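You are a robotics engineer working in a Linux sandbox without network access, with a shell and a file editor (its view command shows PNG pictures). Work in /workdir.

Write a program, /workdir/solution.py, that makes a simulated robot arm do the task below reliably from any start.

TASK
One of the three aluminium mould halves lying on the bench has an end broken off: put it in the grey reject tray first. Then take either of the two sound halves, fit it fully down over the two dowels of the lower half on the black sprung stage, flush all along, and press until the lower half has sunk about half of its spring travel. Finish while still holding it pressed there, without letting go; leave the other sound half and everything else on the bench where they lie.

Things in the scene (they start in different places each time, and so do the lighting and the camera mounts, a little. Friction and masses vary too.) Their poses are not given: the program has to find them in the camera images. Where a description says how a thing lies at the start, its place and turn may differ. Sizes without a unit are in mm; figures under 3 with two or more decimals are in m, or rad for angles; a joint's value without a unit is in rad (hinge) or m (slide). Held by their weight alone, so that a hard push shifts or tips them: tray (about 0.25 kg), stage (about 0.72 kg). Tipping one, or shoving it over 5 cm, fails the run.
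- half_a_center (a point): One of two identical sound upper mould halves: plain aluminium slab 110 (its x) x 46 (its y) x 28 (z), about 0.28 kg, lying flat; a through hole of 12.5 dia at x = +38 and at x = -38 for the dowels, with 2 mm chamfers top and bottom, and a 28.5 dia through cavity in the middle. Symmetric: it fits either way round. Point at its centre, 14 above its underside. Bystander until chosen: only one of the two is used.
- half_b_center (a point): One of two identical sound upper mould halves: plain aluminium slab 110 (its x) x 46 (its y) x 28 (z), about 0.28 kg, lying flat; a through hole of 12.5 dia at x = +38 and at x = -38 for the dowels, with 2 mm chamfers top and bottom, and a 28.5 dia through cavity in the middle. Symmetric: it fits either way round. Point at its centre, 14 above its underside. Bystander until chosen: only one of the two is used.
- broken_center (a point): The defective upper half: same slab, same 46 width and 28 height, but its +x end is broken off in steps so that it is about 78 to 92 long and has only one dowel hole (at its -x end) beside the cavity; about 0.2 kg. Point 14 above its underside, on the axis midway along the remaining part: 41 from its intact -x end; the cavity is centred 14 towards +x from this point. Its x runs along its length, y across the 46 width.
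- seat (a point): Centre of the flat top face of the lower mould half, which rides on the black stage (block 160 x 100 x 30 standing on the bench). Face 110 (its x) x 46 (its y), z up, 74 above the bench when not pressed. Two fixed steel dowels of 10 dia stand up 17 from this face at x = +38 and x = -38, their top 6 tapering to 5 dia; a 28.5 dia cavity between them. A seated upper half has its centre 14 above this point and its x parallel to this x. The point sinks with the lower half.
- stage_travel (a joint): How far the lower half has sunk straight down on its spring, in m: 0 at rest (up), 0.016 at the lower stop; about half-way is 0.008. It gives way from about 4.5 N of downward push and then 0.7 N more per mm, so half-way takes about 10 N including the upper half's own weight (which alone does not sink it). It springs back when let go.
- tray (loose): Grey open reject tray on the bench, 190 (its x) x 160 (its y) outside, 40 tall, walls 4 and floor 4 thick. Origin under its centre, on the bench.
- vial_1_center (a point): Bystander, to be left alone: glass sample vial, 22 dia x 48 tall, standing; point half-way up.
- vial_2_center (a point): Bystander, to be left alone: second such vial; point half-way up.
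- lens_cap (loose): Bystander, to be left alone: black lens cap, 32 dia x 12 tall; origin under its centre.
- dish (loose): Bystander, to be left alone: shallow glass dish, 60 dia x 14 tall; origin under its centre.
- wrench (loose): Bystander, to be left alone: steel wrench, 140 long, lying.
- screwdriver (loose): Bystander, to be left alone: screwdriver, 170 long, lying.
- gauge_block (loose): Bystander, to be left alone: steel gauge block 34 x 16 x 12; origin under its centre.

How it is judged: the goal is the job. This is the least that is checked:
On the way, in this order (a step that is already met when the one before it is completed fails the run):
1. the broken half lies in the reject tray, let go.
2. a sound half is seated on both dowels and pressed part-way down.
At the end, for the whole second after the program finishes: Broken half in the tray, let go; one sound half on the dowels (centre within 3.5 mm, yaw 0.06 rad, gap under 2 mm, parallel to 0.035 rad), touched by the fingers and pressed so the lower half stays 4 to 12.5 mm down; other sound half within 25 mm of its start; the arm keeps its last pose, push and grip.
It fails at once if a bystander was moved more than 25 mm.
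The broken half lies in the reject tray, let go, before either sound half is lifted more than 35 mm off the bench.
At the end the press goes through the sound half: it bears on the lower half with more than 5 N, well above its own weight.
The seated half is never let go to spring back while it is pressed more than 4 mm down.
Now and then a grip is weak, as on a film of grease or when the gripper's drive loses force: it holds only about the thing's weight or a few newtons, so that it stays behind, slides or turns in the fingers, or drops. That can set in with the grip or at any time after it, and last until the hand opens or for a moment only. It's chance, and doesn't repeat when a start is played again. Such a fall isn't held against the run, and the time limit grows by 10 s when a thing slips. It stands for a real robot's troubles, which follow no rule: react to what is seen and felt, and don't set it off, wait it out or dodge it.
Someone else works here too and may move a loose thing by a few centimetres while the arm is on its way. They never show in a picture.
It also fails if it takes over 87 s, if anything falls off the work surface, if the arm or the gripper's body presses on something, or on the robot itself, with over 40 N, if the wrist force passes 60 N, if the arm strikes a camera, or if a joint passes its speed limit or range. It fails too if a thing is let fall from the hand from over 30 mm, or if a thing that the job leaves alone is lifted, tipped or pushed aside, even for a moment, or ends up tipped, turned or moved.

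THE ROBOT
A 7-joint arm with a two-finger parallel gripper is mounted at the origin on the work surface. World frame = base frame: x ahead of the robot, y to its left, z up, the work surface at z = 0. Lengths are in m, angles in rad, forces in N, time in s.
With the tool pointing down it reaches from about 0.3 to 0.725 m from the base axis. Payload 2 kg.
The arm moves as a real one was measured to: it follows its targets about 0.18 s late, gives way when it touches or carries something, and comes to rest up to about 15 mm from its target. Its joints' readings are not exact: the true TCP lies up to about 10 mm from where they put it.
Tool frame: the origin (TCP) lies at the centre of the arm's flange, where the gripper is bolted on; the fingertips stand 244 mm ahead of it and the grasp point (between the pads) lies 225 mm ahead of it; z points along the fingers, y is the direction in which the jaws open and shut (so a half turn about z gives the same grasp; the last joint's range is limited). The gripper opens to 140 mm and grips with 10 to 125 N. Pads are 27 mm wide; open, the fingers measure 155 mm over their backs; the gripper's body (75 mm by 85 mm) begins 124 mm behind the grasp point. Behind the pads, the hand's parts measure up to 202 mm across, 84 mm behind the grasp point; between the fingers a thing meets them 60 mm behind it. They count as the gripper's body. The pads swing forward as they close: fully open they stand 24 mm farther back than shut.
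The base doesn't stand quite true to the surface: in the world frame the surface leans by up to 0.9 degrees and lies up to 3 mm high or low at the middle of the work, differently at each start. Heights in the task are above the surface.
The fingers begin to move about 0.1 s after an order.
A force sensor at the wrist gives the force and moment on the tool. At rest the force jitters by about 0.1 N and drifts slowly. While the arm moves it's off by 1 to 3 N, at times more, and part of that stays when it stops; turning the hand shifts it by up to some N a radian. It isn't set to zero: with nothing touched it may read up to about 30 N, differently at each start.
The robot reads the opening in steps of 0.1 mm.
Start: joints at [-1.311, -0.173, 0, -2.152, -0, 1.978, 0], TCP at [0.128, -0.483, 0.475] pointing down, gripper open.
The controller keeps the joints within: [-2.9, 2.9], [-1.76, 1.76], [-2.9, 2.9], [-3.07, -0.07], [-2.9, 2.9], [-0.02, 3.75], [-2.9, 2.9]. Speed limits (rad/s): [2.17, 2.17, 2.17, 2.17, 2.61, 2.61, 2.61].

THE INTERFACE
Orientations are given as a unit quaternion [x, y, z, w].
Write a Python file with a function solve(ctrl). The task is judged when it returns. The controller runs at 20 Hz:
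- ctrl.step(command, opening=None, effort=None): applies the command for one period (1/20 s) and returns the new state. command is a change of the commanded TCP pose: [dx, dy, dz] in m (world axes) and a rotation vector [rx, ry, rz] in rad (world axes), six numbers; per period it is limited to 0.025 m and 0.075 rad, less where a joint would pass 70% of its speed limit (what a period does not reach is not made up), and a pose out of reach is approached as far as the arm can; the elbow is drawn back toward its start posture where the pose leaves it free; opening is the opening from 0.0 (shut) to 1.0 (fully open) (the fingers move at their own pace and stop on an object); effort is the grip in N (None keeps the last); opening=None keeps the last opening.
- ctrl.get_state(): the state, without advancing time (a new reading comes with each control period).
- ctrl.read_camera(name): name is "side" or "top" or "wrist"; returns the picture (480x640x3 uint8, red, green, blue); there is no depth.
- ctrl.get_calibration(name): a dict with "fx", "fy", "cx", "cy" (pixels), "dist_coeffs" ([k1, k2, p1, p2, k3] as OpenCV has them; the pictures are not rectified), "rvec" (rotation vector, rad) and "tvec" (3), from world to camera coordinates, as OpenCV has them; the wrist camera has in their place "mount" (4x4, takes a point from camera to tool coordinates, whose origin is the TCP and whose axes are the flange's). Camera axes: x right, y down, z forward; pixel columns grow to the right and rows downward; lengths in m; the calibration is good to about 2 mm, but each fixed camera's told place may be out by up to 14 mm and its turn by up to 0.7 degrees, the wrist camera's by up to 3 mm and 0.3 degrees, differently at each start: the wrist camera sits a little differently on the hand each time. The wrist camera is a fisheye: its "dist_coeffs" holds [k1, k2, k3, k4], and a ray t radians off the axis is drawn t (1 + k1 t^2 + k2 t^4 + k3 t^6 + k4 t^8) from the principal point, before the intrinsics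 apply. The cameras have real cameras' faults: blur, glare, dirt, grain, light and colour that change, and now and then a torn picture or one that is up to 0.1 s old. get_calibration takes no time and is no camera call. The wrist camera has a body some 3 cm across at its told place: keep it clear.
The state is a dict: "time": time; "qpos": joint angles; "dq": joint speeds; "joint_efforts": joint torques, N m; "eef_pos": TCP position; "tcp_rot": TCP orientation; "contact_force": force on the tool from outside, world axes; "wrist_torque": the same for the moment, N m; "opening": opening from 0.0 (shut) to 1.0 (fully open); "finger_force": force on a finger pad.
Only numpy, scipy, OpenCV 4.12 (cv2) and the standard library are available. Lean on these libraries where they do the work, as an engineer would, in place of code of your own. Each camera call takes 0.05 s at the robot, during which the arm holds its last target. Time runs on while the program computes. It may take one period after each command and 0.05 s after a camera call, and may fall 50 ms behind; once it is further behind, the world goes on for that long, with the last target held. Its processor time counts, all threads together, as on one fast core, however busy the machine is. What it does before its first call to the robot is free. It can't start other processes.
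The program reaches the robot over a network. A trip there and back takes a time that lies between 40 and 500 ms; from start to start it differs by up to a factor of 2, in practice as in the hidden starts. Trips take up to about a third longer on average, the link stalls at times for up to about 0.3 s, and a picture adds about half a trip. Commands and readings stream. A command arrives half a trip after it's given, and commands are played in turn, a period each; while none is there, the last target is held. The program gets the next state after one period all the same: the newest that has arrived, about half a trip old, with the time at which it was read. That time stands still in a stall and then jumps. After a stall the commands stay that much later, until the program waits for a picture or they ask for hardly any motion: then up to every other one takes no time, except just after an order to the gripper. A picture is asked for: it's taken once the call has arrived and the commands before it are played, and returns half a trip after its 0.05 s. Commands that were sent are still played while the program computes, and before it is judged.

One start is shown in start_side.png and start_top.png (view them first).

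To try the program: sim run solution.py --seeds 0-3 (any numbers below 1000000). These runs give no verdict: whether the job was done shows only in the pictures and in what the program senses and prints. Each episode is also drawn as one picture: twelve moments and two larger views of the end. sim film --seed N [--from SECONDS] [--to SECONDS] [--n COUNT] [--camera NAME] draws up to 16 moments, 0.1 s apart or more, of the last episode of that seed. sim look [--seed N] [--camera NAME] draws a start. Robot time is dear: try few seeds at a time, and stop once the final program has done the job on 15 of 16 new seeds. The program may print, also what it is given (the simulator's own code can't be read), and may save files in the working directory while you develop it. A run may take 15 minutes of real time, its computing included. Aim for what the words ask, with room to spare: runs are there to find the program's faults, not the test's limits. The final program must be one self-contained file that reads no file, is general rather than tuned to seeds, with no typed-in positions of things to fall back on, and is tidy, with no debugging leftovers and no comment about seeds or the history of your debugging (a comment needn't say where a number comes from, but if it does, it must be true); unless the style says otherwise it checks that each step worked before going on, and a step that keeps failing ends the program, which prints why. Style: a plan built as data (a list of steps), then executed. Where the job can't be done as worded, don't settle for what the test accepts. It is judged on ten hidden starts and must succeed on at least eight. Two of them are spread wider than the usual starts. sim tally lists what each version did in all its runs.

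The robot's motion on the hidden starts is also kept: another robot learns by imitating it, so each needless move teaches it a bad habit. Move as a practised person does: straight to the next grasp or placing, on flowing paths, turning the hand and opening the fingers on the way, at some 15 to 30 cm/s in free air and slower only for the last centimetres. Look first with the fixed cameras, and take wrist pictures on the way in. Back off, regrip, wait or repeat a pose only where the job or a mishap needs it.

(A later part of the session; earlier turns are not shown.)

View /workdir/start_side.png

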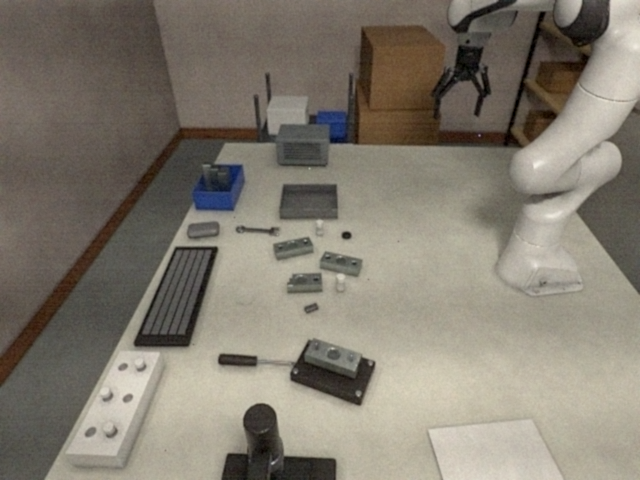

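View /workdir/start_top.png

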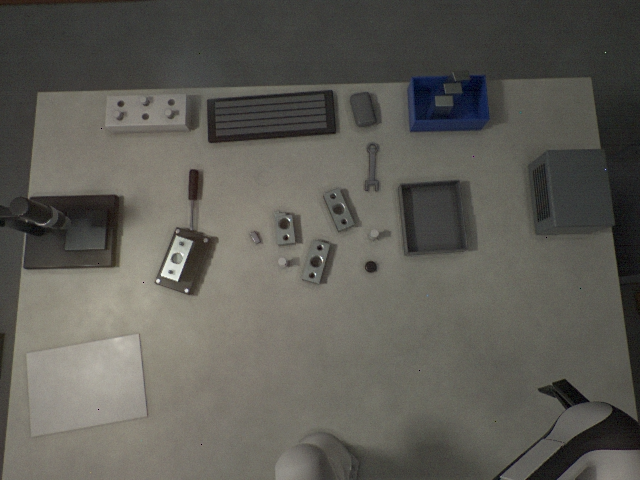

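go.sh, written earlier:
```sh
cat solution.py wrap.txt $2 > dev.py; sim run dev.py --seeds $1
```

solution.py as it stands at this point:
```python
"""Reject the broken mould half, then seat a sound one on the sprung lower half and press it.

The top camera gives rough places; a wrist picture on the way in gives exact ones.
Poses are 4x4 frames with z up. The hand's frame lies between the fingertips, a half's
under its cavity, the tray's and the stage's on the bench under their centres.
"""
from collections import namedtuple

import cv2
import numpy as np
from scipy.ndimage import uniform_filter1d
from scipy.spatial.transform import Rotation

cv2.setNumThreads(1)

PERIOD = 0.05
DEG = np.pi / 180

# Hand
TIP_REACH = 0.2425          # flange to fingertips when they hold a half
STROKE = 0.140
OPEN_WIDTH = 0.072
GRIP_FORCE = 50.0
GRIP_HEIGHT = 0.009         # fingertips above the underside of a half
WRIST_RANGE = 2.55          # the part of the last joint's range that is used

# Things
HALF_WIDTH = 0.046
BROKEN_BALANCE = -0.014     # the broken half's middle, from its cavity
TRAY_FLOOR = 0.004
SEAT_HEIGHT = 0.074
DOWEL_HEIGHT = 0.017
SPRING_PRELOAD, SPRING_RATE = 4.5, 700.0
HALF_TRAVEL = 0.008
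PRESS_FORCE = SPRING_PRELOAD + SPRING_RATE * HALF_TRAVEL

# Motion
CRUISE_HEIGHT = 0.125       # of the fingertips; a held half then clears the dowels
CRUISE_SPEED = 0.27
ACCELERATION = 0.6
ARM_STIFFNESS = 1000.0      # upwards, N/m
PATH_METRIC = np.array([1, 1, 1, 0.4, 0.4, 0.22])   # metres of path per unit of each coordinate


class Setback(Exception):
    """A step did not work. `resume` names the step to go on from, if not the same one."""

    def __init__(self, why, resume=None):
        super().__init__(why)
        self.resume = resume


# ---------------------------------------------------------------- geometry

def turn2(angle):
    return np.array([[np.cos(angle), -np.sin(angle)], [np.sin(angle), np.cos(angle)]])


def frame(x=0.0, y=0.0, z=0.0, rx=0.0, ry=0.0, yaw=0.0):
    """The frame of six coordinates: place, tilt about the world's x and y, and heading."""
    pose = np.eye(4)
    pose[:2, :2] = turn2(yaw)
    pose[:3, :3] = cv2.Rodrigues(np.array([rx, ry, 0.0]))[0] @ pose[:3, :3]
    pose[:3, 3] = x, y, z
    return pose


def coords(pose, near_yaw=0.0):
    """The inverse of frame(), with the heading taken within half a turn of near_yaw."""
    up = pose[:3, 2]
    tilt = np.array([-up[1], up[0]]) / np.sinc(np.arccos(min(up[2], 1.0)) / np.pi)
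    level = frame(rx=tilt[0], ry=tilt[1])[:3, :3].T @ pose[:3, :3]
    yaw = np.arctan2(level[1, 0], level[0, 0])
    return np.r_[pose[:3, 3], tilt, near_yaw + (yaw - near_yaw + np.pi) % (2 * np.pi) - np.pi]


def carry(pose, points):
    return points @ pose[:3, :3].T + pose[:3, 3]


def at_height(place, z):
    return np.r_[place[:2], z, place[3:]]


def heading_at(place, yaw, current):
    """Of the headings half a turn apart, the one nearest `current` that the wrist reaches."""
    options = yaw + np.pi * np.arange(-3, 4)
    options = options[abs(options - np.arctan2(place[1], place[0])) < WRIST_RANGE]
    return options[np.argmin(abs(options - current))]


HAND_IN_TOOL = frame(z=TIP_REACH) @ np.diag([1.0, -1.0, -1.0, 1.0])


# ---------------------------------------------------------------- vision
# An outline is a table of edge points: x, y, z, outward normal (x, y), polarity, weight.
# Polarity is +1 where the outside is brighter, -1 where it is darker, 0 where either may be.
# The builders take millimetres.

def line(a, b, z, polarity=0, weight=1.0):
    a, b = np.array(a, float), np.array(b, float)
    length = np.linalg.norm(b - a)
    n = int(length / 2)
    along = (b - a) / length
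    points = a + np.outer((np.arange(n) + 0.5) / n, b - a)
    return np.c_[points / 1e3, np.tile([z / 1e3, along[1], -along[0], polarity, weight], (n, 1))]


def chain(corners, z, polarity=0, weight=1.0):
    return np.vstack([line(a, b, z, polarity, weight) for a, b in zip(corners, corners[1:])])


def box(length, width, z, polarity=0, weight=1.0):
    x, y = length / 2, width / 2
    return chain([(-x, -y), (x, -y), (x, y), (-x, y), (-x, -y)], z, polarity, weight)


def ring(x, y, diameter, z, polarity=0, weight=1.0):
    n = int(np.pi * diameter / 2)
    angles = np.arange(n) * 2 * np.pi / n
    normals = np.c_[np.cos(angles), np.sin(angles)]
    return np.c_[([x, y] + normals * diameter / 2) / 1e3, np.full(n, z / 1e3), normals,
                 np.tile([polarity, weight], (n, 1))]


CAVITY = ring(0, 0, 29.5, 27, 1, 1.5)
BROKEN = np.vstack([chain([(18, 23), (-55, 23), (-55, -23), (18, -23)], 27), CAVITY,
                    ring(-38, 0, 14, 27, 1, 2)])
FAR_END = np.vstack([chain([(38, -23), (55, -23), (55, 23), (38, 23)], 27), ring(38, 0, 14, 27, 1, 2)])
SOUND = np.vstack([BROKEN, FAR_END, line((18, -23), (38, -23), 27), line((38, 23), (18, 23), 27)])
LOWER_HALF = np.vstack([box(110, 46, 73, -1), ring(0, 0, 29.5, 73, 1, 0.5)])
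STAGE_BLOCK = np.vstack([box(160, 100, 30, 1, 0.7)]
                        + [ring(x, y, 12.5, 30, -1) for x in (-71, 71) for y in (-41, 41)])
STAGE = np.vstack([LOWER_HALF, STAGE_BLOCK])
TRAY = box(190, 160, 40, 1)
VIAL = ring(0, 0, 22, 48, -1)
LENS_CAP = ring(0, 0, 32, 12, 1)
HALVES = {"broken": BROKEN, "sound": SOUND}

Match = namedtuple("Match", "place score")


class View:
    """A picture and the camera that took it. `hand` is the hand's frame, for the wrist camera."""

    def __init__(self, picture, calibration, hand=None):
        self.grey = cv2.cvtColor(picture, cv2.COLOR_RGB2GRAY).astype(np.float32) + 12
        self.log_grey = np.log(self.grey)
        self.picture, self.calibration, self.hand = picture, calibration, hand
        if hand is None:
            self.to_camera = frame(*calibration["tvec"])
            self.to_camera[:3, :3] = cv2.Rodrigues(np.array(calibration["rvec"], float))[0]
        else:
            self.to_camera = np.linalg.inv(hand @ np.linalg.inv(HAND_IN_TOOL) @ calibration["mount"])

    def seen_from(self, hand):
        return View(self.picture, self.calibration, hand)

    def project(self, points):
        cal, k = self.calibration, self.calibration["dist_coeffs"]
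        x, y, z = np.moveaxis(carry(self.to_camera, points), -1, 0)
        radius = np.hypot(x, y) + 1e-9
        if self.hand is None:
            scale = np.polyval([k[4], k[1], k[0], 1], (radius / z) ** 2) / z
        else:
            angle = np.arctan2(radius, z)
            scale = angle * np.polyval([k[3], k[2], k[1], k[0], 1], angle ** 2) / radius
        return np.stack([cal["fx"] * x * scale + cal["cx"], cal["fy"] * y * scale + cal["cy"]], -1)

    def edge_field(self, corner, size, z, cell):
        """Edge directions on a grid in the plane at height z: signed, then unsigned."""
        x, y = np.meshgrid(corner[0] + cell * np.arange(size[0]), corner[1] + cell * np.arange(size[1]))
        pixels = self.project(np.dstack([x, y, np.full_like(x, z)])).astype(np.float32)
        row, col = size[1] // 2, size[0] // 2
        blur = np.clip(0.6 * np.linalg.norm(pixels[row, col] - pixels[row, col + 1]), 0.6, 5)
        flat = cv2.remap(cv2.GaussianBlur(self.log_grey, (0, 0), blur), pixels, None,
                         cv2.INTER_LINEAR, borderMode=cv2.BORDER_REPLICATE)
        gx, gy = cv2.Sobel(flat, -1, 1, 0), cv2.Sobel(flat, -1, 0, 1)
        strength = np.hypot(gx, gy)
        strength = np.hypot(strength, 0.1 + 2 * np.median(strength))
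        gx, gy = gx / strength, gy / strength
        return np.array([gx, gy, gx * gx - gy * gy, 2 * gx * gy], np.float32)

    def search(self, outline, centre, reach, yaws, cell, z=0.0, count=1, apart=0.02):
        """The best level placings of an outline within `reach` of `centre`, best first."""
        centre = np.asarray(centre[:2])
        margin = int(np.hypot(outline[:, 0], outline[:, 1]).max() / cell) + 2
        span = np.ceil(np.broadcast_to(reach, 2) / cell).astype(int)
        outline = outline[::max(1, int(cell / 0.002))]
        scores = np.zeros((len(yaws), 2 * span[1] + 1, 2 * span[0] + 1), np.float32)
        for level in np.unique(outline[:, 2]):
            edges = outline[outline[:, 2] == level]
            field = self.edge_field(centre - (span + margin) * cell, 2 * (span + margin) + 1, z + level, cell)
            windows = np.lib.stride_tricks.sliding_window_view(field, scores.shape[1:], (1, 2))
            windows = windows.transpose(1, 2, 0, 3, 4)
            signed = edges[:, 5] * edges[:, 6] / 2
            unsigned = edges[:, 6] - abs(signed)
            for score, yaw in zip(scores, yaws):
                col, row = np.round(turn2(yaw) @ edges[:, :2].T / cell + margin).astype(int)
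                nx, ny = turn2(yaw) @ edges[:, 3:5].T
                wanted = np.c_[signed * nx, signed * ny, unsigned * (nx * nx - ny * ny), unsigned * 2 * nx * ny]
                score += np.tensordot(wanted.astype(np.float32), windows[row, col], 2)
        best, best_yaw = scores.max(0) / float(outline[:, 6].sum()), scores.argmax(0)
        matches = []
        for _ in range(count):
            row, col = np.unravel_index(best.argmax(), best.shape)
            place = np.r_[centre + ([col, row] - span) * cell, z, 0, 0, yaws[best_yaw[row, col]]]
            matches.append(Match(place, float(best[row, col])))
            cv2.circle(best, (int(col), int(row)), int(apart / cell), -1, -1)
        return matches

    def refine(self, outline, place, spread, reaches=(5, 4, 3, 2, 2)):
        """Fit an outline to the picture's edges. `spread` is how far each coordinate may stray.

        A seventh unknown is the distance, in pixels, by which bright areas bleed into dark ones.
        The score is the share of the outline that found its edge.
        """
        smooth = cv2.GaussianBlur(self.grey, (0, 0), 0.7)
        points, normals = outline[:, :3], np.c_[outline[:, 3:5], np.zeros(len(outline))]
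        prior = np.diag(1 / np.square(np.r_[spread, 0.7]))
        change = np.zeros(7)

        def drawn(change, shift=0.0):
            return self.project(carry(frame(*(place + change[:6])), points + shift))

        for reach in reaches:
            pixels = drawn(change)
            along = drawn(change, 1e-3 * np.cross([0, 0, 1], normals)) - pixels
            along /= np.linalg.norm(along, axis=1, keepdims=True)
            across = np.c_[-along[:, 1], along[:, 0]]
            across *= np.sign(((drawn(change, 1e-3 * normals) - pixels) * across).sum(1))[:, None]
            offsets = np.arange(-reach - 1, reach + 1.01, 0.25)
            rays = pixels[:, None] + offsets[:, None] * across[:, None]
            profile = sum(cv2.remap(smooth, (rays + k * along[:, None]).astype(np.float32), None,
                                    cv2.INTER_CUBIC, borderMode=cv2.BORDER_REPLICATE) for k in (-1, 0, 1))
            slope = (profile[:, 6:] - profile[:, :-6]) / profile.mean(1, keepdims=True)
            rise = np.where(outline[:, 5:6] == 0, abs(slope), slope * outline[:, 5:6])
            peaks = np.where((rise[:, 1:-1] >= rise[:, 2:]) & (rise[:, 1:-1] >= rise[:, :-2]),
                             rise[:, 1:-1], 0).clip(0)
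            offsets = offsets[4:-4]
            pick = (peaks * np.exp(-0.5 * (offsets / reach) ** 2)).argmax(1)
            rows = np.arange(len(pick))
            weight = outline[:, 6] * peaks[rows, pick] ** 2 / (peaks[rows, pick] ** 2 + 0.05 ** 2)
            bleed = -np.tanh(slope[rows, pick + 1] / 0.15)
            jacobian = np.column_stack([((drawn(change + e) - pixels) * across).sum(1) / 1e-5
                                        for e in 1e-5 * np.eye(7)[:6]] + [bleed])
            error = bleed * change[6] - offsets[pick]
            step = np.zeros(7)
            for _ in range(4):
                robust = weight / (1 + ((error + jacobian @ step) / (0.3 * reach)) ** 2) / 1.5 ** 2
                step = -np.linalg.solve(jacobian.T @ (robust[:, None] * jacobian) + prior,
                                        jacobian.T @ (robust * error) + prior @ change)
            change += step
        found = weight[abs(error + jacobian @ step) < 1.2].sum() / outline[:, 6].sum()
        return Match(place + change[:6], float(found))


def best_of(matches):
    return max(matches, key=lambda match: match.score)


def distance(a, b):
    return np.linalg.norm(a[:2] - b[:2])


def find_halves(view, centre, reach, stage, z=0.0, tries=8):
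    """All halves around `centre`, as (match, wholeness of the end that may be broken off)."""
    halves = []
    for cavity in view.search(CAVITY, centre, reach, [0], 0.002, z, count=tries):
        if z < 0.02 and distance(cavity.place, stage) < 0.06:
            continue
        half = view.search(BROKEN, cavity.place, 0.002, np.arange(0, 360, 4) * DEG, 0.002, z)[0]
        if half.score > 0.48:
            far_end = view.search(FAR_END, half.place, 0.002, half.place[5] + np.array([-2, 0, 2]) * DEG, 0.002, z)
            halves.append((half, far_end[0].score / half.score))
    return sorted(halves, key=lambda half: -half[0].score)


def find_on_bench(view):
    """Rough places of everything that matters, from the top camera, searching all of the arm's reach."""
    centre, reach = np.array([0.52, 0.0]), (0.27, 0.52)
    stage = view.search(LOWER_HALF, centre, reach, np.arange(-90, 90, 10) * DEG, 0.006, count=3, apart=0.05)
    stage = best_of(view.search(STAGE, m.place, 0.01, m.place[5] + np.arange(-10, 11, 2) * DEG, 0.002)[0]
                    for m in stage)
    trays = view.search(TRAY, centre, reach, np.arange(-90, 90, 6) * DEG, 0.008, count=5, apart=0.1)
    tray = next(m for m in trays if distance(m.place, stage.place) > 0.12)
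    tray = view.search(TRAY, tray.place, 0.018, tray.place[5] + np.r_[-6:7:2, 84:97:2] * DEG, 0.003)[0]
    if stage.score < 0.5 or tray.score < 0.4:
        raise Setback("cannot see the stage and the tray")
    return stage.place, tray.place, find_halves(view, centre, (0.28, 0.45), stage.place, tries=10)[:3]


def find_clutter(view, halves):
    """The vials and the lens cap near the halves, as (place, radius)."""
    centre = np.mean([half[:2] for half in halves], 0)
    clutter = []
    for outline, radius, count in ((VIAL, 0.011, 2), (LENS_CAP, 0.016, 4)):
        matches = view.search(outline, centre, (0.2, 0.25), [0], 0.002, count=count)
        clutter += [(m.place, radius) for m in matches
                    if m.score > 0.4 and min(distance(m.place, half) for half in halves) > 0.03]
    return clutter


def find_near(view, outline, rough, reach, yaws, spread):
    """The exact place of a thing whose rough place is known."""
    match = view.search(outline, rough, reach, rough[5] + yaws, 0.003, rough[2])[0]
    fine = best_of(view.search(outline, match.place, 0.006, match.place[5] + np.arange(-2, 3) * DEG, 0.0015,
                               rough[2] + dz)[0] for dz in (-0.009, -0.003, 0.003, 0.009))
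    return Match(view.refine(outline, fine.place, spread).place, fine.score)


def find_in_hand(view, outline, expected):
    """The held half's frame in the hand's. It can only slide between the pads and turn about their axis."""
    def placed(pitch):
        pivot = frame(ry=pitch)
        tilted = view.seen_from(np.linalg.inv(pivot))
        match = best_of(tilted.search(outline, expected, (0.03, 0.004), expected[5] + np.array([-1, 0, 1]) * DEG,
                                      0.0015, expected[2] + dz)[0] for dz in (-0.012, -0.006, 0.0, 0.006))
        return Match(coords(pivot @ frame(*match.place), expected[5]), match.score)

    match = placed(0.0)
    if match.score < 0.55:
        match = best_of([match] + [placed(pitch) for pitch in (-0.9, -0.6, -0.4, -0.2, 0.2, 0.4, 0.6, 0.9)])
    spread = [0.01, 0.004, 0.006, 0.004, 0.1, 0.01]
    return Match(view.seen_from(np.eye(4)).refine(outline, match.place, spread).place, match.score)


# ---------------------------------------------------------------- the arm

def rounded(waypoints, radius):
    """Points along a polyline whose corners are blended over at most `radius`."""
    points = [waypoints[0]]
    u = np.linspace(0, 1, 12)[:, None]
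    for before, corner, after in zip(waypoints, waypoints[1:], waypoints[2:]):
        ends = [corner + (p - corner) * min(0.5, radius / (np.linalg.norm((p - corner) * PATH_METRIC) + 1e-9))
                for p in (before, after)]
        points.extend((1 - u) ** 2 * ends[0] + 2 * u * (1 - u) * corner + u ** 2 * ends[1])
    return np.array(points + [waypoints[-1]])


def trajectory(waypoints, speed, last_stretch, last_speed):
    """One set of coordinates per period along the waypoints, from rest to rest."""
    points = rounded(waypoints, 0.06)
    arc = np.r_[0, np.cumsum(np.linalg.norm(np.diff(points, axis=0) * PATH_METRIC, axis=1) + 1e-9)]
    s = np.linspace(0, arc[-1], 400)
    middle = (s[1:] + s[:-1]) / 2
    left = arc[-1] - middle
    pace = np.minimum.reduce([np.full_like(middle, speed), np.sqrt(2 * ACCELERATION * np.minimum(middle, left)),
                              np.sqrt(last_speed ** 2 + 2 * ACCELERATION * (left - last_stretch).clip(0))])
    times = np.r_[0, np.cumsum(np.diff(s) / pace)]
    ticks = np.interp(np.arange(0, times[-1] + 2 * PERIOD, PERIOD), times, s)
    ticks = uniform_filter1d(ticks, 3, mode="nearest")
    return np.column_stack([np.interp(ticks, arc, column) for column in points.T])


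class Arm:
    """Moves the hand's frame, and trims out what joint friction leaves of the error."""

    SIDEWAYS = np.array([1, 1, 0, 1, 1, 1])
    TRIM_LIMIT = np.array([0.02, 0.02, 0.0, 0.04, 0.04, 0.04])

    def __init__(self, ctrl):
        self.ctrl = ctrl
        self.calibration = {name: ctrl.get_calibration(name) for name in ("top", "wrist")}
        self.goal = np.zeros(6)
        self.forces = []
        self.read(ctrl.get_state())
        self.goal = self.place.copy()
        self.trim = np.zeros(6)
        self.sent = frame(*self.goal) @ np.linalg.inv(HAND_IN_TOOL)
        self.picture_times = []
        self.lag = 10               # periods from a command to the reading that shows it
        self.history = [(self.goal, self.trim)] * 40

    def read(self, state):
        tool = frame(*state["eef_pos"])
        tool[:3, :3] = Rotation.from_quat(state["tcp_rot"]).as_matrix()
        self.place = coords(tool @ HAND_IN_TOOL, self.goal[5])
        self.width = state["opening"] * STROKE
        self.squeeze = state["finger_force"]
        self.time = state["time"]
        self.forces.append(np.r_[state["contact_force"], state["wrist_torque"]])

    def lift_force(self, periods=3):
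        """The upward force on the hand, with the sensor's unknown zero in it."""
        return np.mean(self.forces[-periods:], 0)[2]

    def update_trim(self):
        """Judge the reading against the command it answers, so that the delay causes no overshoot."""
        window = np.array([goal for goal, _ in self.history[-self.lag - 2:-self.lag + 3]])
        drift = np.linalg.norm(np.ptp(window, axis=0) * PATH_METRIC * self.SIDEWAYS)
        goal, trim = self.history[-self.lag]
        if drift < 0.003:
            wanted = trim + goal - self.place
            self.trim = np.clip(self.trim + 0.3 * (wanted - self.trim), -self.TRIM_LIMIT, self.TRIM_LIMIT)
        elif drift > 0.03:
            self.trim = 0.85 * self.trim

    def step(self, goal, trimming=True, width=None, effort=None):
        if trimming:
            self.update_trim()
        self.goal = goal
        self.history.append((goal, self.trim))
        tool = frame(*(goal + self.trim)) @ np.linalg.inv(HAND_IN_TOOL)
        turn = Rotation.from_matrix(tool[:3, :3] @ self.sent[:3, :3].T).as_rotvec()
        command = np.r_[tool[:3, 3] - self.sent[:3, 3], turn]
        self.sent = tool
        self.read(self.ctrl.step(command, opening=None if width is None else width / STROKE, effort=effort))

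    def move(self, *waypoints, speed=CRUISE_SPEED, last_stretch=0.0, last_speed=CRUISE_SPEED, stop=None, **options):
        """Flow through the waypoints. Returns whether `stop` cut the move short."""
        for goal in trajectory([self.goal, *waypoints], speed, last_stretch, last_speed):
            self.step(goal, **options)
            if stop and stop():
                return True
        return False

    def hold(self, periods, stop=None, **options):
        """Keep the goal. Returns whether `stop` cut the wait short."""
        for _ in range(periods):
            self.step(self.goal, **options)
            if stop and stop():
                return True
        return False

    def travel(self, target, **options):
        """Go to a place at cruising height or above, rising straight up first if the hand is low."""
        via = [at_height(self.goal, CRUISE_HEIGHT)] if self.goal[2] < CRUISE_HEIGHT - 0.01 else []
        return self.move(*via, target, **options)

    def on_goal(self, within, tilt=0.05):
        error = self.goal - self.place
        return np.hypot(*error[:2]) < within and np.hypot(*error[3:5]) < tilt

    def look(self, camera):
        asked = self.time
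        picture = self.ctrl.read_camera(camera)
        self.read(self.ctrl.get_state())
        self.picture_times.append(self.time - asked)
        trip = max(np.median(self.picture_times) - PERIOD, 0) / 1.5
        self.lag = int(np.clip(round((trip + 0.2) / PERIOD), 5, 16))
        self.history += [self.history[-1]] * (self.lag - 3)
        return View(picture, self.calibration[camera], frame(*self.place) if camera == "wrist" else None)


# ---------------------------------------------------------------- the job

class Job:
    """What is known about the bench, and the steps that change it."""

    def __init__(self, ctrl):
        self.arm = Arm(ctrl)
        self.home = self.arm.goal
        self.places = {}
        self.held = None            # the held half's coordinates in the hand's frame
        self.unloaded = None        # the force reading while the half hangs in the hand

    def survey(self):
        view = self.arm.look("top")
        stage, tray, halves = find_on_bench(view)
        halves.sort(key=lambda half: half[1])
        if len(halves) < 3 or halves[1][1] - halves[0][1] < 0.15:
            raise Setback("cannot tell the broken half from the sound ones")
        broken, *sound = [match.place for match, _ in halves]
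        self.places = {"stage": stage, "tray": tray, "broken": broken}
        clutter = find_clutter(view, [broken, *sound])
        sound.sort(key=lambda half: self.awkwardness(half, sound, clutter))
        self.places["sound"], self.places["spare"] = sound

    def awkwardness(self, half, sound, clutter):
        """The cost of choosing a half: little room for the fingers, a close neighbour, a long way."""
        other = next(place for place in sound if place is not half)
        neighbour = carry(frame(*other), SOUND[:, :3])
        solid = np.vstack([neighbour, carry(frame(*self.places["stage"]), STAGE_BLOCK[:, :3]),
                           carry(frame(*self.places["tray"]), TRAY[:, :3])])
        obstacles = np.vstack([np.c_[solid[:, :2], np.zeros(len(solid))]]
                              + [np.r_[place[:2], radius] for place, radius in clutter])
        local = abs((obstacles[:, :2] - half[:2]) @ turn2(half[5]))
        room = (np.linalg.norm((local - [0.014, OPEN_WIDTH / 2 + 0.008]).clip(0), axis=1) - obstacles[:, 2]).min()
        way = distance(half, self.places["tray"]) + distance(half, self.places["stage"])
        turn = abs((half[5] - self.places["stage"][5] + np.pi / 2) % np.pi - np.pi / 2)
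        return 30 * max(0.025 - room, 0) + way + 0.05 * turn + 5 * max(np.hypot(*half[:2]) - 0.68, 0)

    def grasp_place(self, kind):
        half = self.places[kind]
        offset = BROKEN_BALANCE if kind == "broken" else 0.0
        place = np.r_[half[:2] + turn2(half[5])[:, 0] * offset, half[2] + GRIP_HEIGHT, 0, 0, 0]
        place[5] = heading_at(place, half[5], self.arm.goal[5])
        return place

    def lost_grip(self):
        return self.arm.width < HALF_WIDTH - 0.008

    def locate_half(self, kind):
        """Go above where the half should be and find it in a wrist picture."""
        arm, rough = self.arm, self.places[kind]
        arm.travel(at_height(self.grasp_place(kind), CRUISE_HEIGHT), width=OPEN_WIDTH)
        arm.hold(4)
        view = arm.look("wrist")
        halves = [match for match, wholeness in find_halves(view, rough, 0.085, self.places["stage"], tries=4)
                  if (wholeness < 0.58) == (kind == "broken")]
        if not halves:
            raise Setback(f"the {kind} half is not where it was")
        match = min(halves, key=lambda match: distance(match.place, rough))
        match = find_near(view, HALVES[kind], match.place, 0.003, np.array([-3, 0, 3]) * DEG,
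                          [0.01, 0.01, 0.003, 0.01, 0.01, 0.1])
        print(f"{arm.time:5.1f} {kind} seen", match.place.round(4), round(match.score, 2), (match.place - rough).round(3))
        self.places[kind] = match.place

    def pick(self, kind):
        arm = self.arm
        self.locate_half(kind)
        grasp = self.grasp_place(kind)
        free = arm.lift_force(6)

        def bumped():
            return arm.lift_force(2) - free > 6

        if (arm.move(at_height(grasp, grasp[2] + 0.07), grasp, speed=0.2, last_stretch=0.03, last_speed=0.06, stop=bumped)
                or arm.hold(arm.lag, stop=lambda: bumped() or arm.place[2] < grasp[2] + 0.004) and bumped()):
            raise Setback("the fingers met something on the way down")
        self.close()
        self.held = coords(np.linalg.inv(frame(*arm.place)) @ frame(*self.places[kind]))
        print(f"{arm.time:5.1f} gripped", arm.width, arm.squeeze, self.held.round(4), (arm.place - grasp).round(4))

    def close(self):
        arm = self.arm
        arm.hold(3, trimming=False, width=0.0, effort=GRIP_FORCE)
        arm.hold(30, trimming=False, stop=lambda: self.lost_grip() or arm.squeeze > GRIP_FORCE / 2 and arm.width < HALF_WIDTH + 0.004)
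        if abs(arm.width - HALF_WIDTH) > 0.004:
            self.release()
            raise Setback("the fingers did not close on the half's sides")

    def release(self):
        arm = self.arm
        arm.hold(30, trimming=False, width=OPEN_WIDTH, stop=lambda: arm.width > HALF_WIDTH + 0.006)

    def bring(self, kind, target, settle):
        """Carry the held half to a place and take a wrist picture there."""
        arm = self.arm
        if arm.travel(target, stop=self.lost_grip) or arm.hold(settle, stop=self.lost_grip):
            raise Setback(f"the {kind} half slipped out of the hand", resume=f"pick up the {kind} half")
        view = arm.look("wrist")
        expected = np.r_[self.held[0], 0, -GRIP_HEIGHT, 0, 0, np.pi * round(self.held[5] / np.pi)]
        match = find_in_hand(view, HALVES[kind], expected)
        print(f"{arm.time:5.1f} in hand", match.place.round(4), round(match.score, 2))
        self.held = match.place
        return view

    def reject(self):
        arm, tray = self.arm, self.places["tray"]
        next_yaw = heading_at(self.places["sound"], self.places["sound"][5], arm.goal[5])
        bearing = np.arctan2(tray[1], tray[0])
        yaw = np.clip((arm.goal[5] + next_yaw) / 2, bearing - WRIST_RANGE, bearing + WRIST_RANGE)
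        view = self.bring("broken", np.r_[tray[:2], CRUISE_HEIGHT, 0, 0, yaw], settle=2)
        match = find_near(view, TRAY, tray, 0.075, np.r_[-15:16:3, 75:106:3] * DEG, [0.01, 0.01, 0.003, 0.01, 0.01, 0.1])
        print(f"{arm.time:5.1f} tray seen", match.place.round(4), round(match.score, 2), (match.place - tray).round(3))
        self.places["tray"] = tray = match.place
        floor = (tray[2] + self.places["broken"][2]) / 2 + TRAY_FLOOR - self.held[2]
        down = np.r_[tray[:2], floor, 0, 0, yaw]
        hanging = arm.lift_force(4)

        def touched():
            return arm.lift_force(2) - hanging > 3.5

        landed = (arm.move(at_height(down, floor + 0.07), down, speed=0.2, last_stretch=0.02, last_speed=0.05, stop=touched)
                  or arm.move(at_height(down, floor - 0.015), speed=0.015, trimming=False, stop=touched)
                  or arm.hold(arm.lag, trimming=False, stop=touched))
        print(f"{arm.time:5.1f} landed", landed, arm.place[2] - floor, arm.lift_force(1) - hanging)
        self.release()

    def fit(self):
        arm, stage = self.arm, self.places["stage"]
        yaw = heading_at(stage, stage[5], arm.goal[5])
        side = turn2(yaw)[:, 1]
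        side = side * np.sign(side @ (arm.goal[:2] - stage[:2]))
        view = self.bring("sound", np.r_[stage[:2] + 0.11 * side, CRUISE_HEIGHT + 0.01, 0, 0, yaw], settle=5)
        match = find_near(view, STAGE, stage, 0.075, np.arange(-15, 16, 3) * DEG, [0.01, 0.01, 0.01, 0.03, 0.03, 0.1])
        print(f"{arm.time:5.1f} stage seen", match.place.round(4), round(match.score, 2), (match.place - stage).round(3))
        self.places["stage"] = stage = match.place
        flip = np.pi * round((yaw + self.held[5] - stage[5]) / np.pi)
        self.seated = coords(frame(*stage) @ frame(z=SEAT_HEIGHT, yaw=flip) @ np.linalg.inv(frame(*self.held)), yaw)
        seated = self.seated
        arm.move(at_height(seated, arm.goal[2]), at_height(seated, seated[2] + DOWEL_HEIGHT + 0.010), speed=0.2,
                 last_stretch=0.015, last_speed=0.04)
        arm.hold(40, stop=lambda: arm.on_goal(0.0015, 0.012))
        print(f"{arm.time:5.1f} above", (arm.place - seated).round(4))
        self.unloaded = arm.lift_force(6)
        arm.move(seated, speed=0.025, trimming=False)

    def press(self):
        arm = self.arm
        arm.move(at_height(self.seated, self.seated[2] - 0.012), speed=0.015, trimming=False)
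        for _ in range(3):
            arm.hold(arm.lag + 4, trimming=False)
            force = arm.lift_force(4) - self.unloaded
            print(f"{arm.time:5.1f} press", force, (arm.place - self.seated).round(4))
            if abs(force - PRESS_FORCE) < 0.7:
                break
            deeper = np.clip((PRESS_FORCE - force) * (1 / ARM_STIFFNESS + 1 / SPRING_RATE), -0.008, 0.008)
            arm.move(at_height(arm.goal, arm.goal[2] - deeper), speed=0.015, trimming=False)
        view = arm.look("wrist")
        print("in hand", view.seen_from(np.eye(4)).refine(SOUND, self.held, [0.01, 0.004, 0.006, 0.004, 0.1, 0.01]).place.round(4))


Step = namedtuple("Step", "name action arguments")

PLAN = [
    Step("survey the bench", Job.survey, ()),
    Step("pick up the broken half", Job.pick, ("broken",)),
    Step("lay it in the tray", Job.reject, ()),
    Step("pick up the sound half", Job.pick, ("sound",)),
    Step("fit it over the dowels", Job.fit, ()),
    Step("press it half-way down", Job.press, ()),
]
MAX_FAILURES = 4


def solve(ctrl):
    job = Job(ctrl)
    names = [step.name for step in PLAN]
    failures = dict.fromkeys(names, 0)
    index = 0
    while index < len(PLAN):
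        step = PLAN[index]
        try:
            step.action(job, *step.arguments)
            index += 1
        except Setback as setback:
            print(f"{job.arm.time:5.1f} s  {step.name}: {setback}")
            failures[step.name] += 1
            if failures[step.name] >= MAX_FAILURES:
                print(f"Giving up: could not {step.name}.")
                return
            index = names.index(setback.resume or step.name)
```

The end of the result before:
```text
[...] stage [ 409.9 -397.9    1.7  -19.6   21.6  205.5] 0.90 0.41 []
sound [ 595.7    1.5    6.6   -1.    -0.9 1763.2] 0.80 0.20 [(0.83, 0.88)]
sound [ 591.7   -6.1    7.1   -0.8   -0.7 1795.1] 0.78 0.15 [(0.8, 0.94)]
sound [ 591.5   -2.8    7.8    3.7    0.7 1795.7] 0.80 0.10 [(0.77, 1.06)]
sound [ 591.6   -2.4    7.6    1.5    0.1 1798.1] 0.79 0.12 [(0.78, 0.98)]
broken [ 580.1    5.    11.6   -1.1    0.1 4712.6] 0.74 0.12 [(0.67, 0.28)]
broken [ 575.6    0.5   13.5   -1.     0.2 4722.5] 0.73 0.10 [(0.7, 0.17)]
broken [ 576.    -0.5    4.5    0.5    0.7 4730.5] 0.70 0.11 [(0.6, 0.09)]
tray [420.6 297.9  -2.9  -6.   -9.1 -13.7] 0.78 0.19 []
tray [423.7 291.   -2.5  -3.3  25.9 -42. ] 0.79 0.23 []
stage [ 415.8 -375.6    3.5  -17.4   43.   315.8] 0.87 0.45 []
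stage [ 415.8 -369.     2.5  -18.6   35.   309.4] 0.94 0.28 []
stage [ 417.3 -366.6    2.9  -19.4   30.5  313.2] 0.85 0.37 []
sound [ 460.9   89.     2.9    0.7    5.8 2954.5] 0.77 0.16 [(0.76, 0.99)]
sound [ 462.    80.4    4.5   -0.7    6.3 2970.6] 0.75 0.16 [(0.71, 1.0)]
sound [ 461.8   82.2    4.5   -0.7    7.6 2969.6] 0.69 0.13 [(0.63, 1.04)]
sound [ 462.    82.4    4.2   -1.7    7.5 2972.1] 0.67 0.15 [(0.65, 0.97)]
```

```bash
cd /workdir; sh go.sh 2-5
```

```text
seed 2: stopped at 0.76 s: the program stopped with an error, or used up its computing time (0.76 s, 0.33 s of it while the program computed)
  peaks (forces smoothed over 0.04 s; joint_speed as a share of its limit): {'wrist_N': 0.08, 'joint_speed': 0.0}
  printed:
    Traceback (most recent call last):
      File "/workdir/dev.py", line 654, in solve
        try: _solve(r)
             ~~~~~~^^^
      File "/workdir/dev.py", line 627, in solve
        step.action(job, *step.arguments)
        ~~~~~~~~~~~^^^^^^^^^^^^^^^^^^^^^^
      File "/workdir/dev.py", line 467, in survey
        sound.sort(key=lambda half: self.awkwardness(half, sound, clutter))
        ~~~~~~~~~~^^^^^^^^^^^^^^^^^^^^^^^^^^^^^^^^^^^^^^^^^^^^^^^^^^^^^^^^^
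      File "/workdir/dev.py", line 467, in <lambda>
        sound.sort(key=lambda half: self.awkwardness(half, sound, clutter))
                                    ~~~~~~~~~~~~~~~~^^^^^^^^^^^^^^^^^^^^^^
      File "/workdir/dev.py", line 472, in awkwardness
        other = next(place for place in sound if place is not half)
    StopIteration
    log 36148 lag 8
seed 3: stopped at 0.73 s: the program stopped with an error, or used up its computing time (0.73 s, 0.36 s of it while the program computed)
  peaks (forces smoothed over 0.04 s; joint_speed as a share of its limit): {'wrist_N': 0.09, 'joint_speed': 0.0}
  printed:
    Traceback (most recent call last):
      File "/workdir/dev.py", line 654, in solve
        try: _solve(r)
             ~~~~~~^^^
      File "/workdir/dev.py", line 627, in solve
        step.action(job, *step.arguments)
        ~~~~~~~~~~~^^^^^^^^^^^^^^^^^^^^^^
      File "/workdir/dev.py", line 467, in survey
        sound.sort(key=lambda half: self.awkwardness(half, sound, clutter))
        ~~~~~~~~~~^^^^^^^^^^^^^^^^^^^^^^^^^^^^^^^^^^^^^^^^^^^^^^^^^^^^^^^^^
      File "/workdir/dev.py", line 467, in <lambda>
        sound.sort(key=lambda half: self.awkwardness(half, sound, clutter))
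                                    ~~~~~~~~~~~~~~~~^^^^^^^^^^^^^^^^^^^^^^
      File "/workdir/dev.py", line 472, in awkwardness
        other = next(place for place in sound if place is not half)
    StopIteration
    log 20144 lag 7
seed 4: stopped at 0.76 s: the program stopped with an error, or used up its computing time (0.76 s, 0.44 s of it while the program computed)
  peaks (forces smoothed over 0.04 s; joint_speed as a share of its limit): {'wrist_N': 0.07, 'joint_speed': 0.0}
  printed:
    Traceback (most recent call last):
      File "/workdir/dev.py", line 654, in solve
        try: _solve(r)
             ~~~~~~^^^
      File "/workdir/dev.py", line 627, in solve
        step.action(job, *step.arguments)
        ~~~~~~~~~~~^^^^^^^^^^^^^^^^^^^^^^
      File "/workdir/dev.py", line 467, in survey
        sound.sort(key=lambda half: self.awkwardness(half, sound, clutter))
        ~~~~~~~~~~^^^^^^^^^^^^^^^^^^^^^^^^^^^^^^^^^^^^^^^^^^^^^^^^^^^^^^^^^
      File "/workdir/dev.py", line 467, in <lambda>
        sound.sort(key=lambda half: self.awkwardness(half, sound, clutter))
                                    ~~~~~~~~~~~~~~~~^^^^^^^^^^^^^^^^^^^^^^
      File "/workdir/dev.py", line 472, in awkwardness
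        other = next(place for place in sound if place is not half)
    StopIteration
    log 53367 lag 7
seed 5: stopped at 0.83 s: the program stopped with an error, or used up its computing time (0.83 s, 0.33 s of it while the program computed)
  peaks (forces smoothed over 0.04 s; joint_speed as a share of its limit): {'wrist_N': 0.09, 'joint_speed': 0.0}
  printed:
    Traceback (most recent call last):
      File "/workdir/dev.py", line 654, in solve
        try: _solve(r)
             ~~~~~~^^^
      File "/workdir/dev.py", line 627, in solve
        step.action(job, *step.arguments)
        ~~~~~~~~~~~^^^^^^^^^^^^^^^^^^^^^^
      File "/workdir/dev.py", line 467, in survey
        sound.sort(key=lambda half: self.awkwardness(half, sound, clutter))
        ~~~~~~~~~~^^^^^^^^^^^^^^^^^^^^^^^^^^^^^^^^^^^^^^^^^^^^^^^^^^^^^^^^^
      File "/workdir/dev.py", line 467, in <lambda>
        sound.sort(key=lambda half: self.awkwardness(half, sound, clutter))
                                    ~~~~~~~~~~~~~~~~^^^^^^^^^^^^^^^^^^^^^^
      File "/workdir/dev.py", line 472, in awkwardness
        other = next(place for place in sound if place is not half)
    StopIteration
    log 37897 lag 9
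4 run
```

```bash
cd /workdir; rm d/r_*; sed -i 's/sound.sort(key=lambda half: self.awkwardness(half, sound, clutter))/if self.awkwardness(sound[1], sound[0], clutter) < self.awkwardness(sound[0], sound[1], clutter):\n            sound.reverse()/; s/def awkwardness(self, half, sound, clutter)/def awkwardness(self, half, other, clutter)/; /other = next(place for place in sound/d' solution.py; sh go.sh 2-3
```

```text
seed 2: ran (33.04 s, 0.66 s of it while the program computed)
  peaks (forces smoothed over 0.04 s; joint_speed as a share of its limit): {'wrist_N': 10.04, 'joint_speed': 0.47}; upsets: ['broken was moved 19 mm at 3.4 s']
  printed:
      4.5 broken seen [ 0.6289 -0.1115  0.0107 -0.0006  0.0005  3.541 ] 0.74 [ 0.011 -0.025  0.011 -0.001  0.    -0.089]
     10.0 gripped 0.0429 53.50293517112732 [-0.0162  0.0068 -0.0117  0.0178 -0.0036  3.1229] [ 0.0046 -0.0049  0.0028 -0.0183 -0.0034  0.0187]
     12.2 in hand [-0.0146  0.0014 -0.015  -0.0003  0.0055  3.1417] 0.62
     12.2 tray seen [ 0.5606 -0.2676 -0.0018 -0.0173 -0.0139 -0.2182] 0.74 [-0.004 -0.009 -0.002 -0.017 -0.014 -0.009]
     14.0 landed True 0.00047631835160986263 4.599996839959347
     17.1 sound seen [ 0.5158 -0.0277  0.0033 -0.0035  0.001   4.1806] 0.83 [-0.008 -0.01   0.003 -0.003  0.001  3.133]
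     19.6 gripped 0.0434 53.29256393015385 [-0.0007 -0.0027 -0.012   0.0022  0.0119 -3.1378] [-0.002   0.0019  0.003   0.0056 -0.007  -0.0038]
     22.9 in hand [ 0.0047  0.0012 -0.0119 -0.0002  0.0228 -3.1475] 0.53
     22.9 stage seen [ 0.4342  0.3715  0.0067 -0.009   0.019  -0.2851] 0.79 [-0.002 -0.011  0.007 -0.009  0.019 -0.006]
     25.3 above [-0.0014 -0.0004  0.0221  0.002   0.0029  0.002 ]
     28.2 press 12.207032623021375 [ 0.0053  0.0026  0.0066 -0.0081 -0.0103  0.    ]
     29.4 press 12.309453821290035 [ 0.0054  0.0026  0.0065 -0.011  -0.0132  0.0016]
     30.6 press 11.45274275146687 [ 0.0062  0.0028  0.0078 -0.0114 -0.0168  0.0019]
    in hand [ 0.0035  0.0011 -0.0095 -0.0004  0.0405 -3.1435]
    log 36148 lag 10
seed 3: ran (27.22 s, 0.94 s of it while the program computed)
  peaks (forces smoothed over 0.04 s; joint_speed as a share of its limit): {'wrist_N': 10.55, 'joint_speed': 0.47}; upsets: ['broken was moved 25 mm at 3.4 s']
  printed:
      4.8 broken seen [ 0.5834  0.1295 -0.0041 -0.0001  0.0006  1.164 ] 0.82 [-0.005  0.018 -0.004 -0.     0.001 -0.023]
      7.1 gripped 0.04409999999999999 51.637303456664085 [-0.0148 -0.0046 -0.0094 -0.0163  0.0102  3.1405] [ 0.0038 -0.0024  0.0007 -0.0159 -0.0104  0.0011]
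      9.7 in hand [-0.0224  0.0003  0.0019  0.0002  0.0341  3.1539] 0.56
      9.7 tray seen [ 0.4746  0.2906 -0.0064  0.0038 -0.0102 -0.1538] 0.59 [ 0.003  0.016 -0.006  0.004 -0.01   0.021]
     11.2 landed True 0.011671416519389435 11.71744333905253
     14.6 sound seen [ 0.44    0.036  -0.0012 -0.0033  0.0047  0.4204] 0.88 [ 0.006  0.002 -0.001 -0.003  0.005  0.002]
     17.2 gripped 0.043500000000000004 51.39028673690518 [-0.0014  0.0001 -0.0123  0.0003  0.0138  0.0009] [ 0.0013  0.0005  0.0033  0.002  -0.008  -0.0009]
     19.9 in hand [ 0.0029  0.0004 -0.0122 -0.0001 -0.0232  0.0116] 0.53
     19.9 stage seen [ 0.4984 -0.334   0.0034  0.0038 -0.0047  0.0593] 0.69 [ 0.002  0.002  0.003  0.004 -0.005 -0.01 ]
     22.5 above [-0.0014 -0.0003  0.0233 -0.0014  0.0038 -0.0025]
     25.3 press 9.90009546905554 [ 0.0081 -0.0027  0.0041  0.0085 -0.0167 -0.0019]
    in hand [ 0.001   0.0005 -0.0091 -0.0005  0.017   0.0116]
    log 20144 lag 9
seed 2 drawn, picture: /workdir/pics/film_20_2.png
seed 3 drawn, picture: /workdir/pics/film_20_3.png
2 run
```

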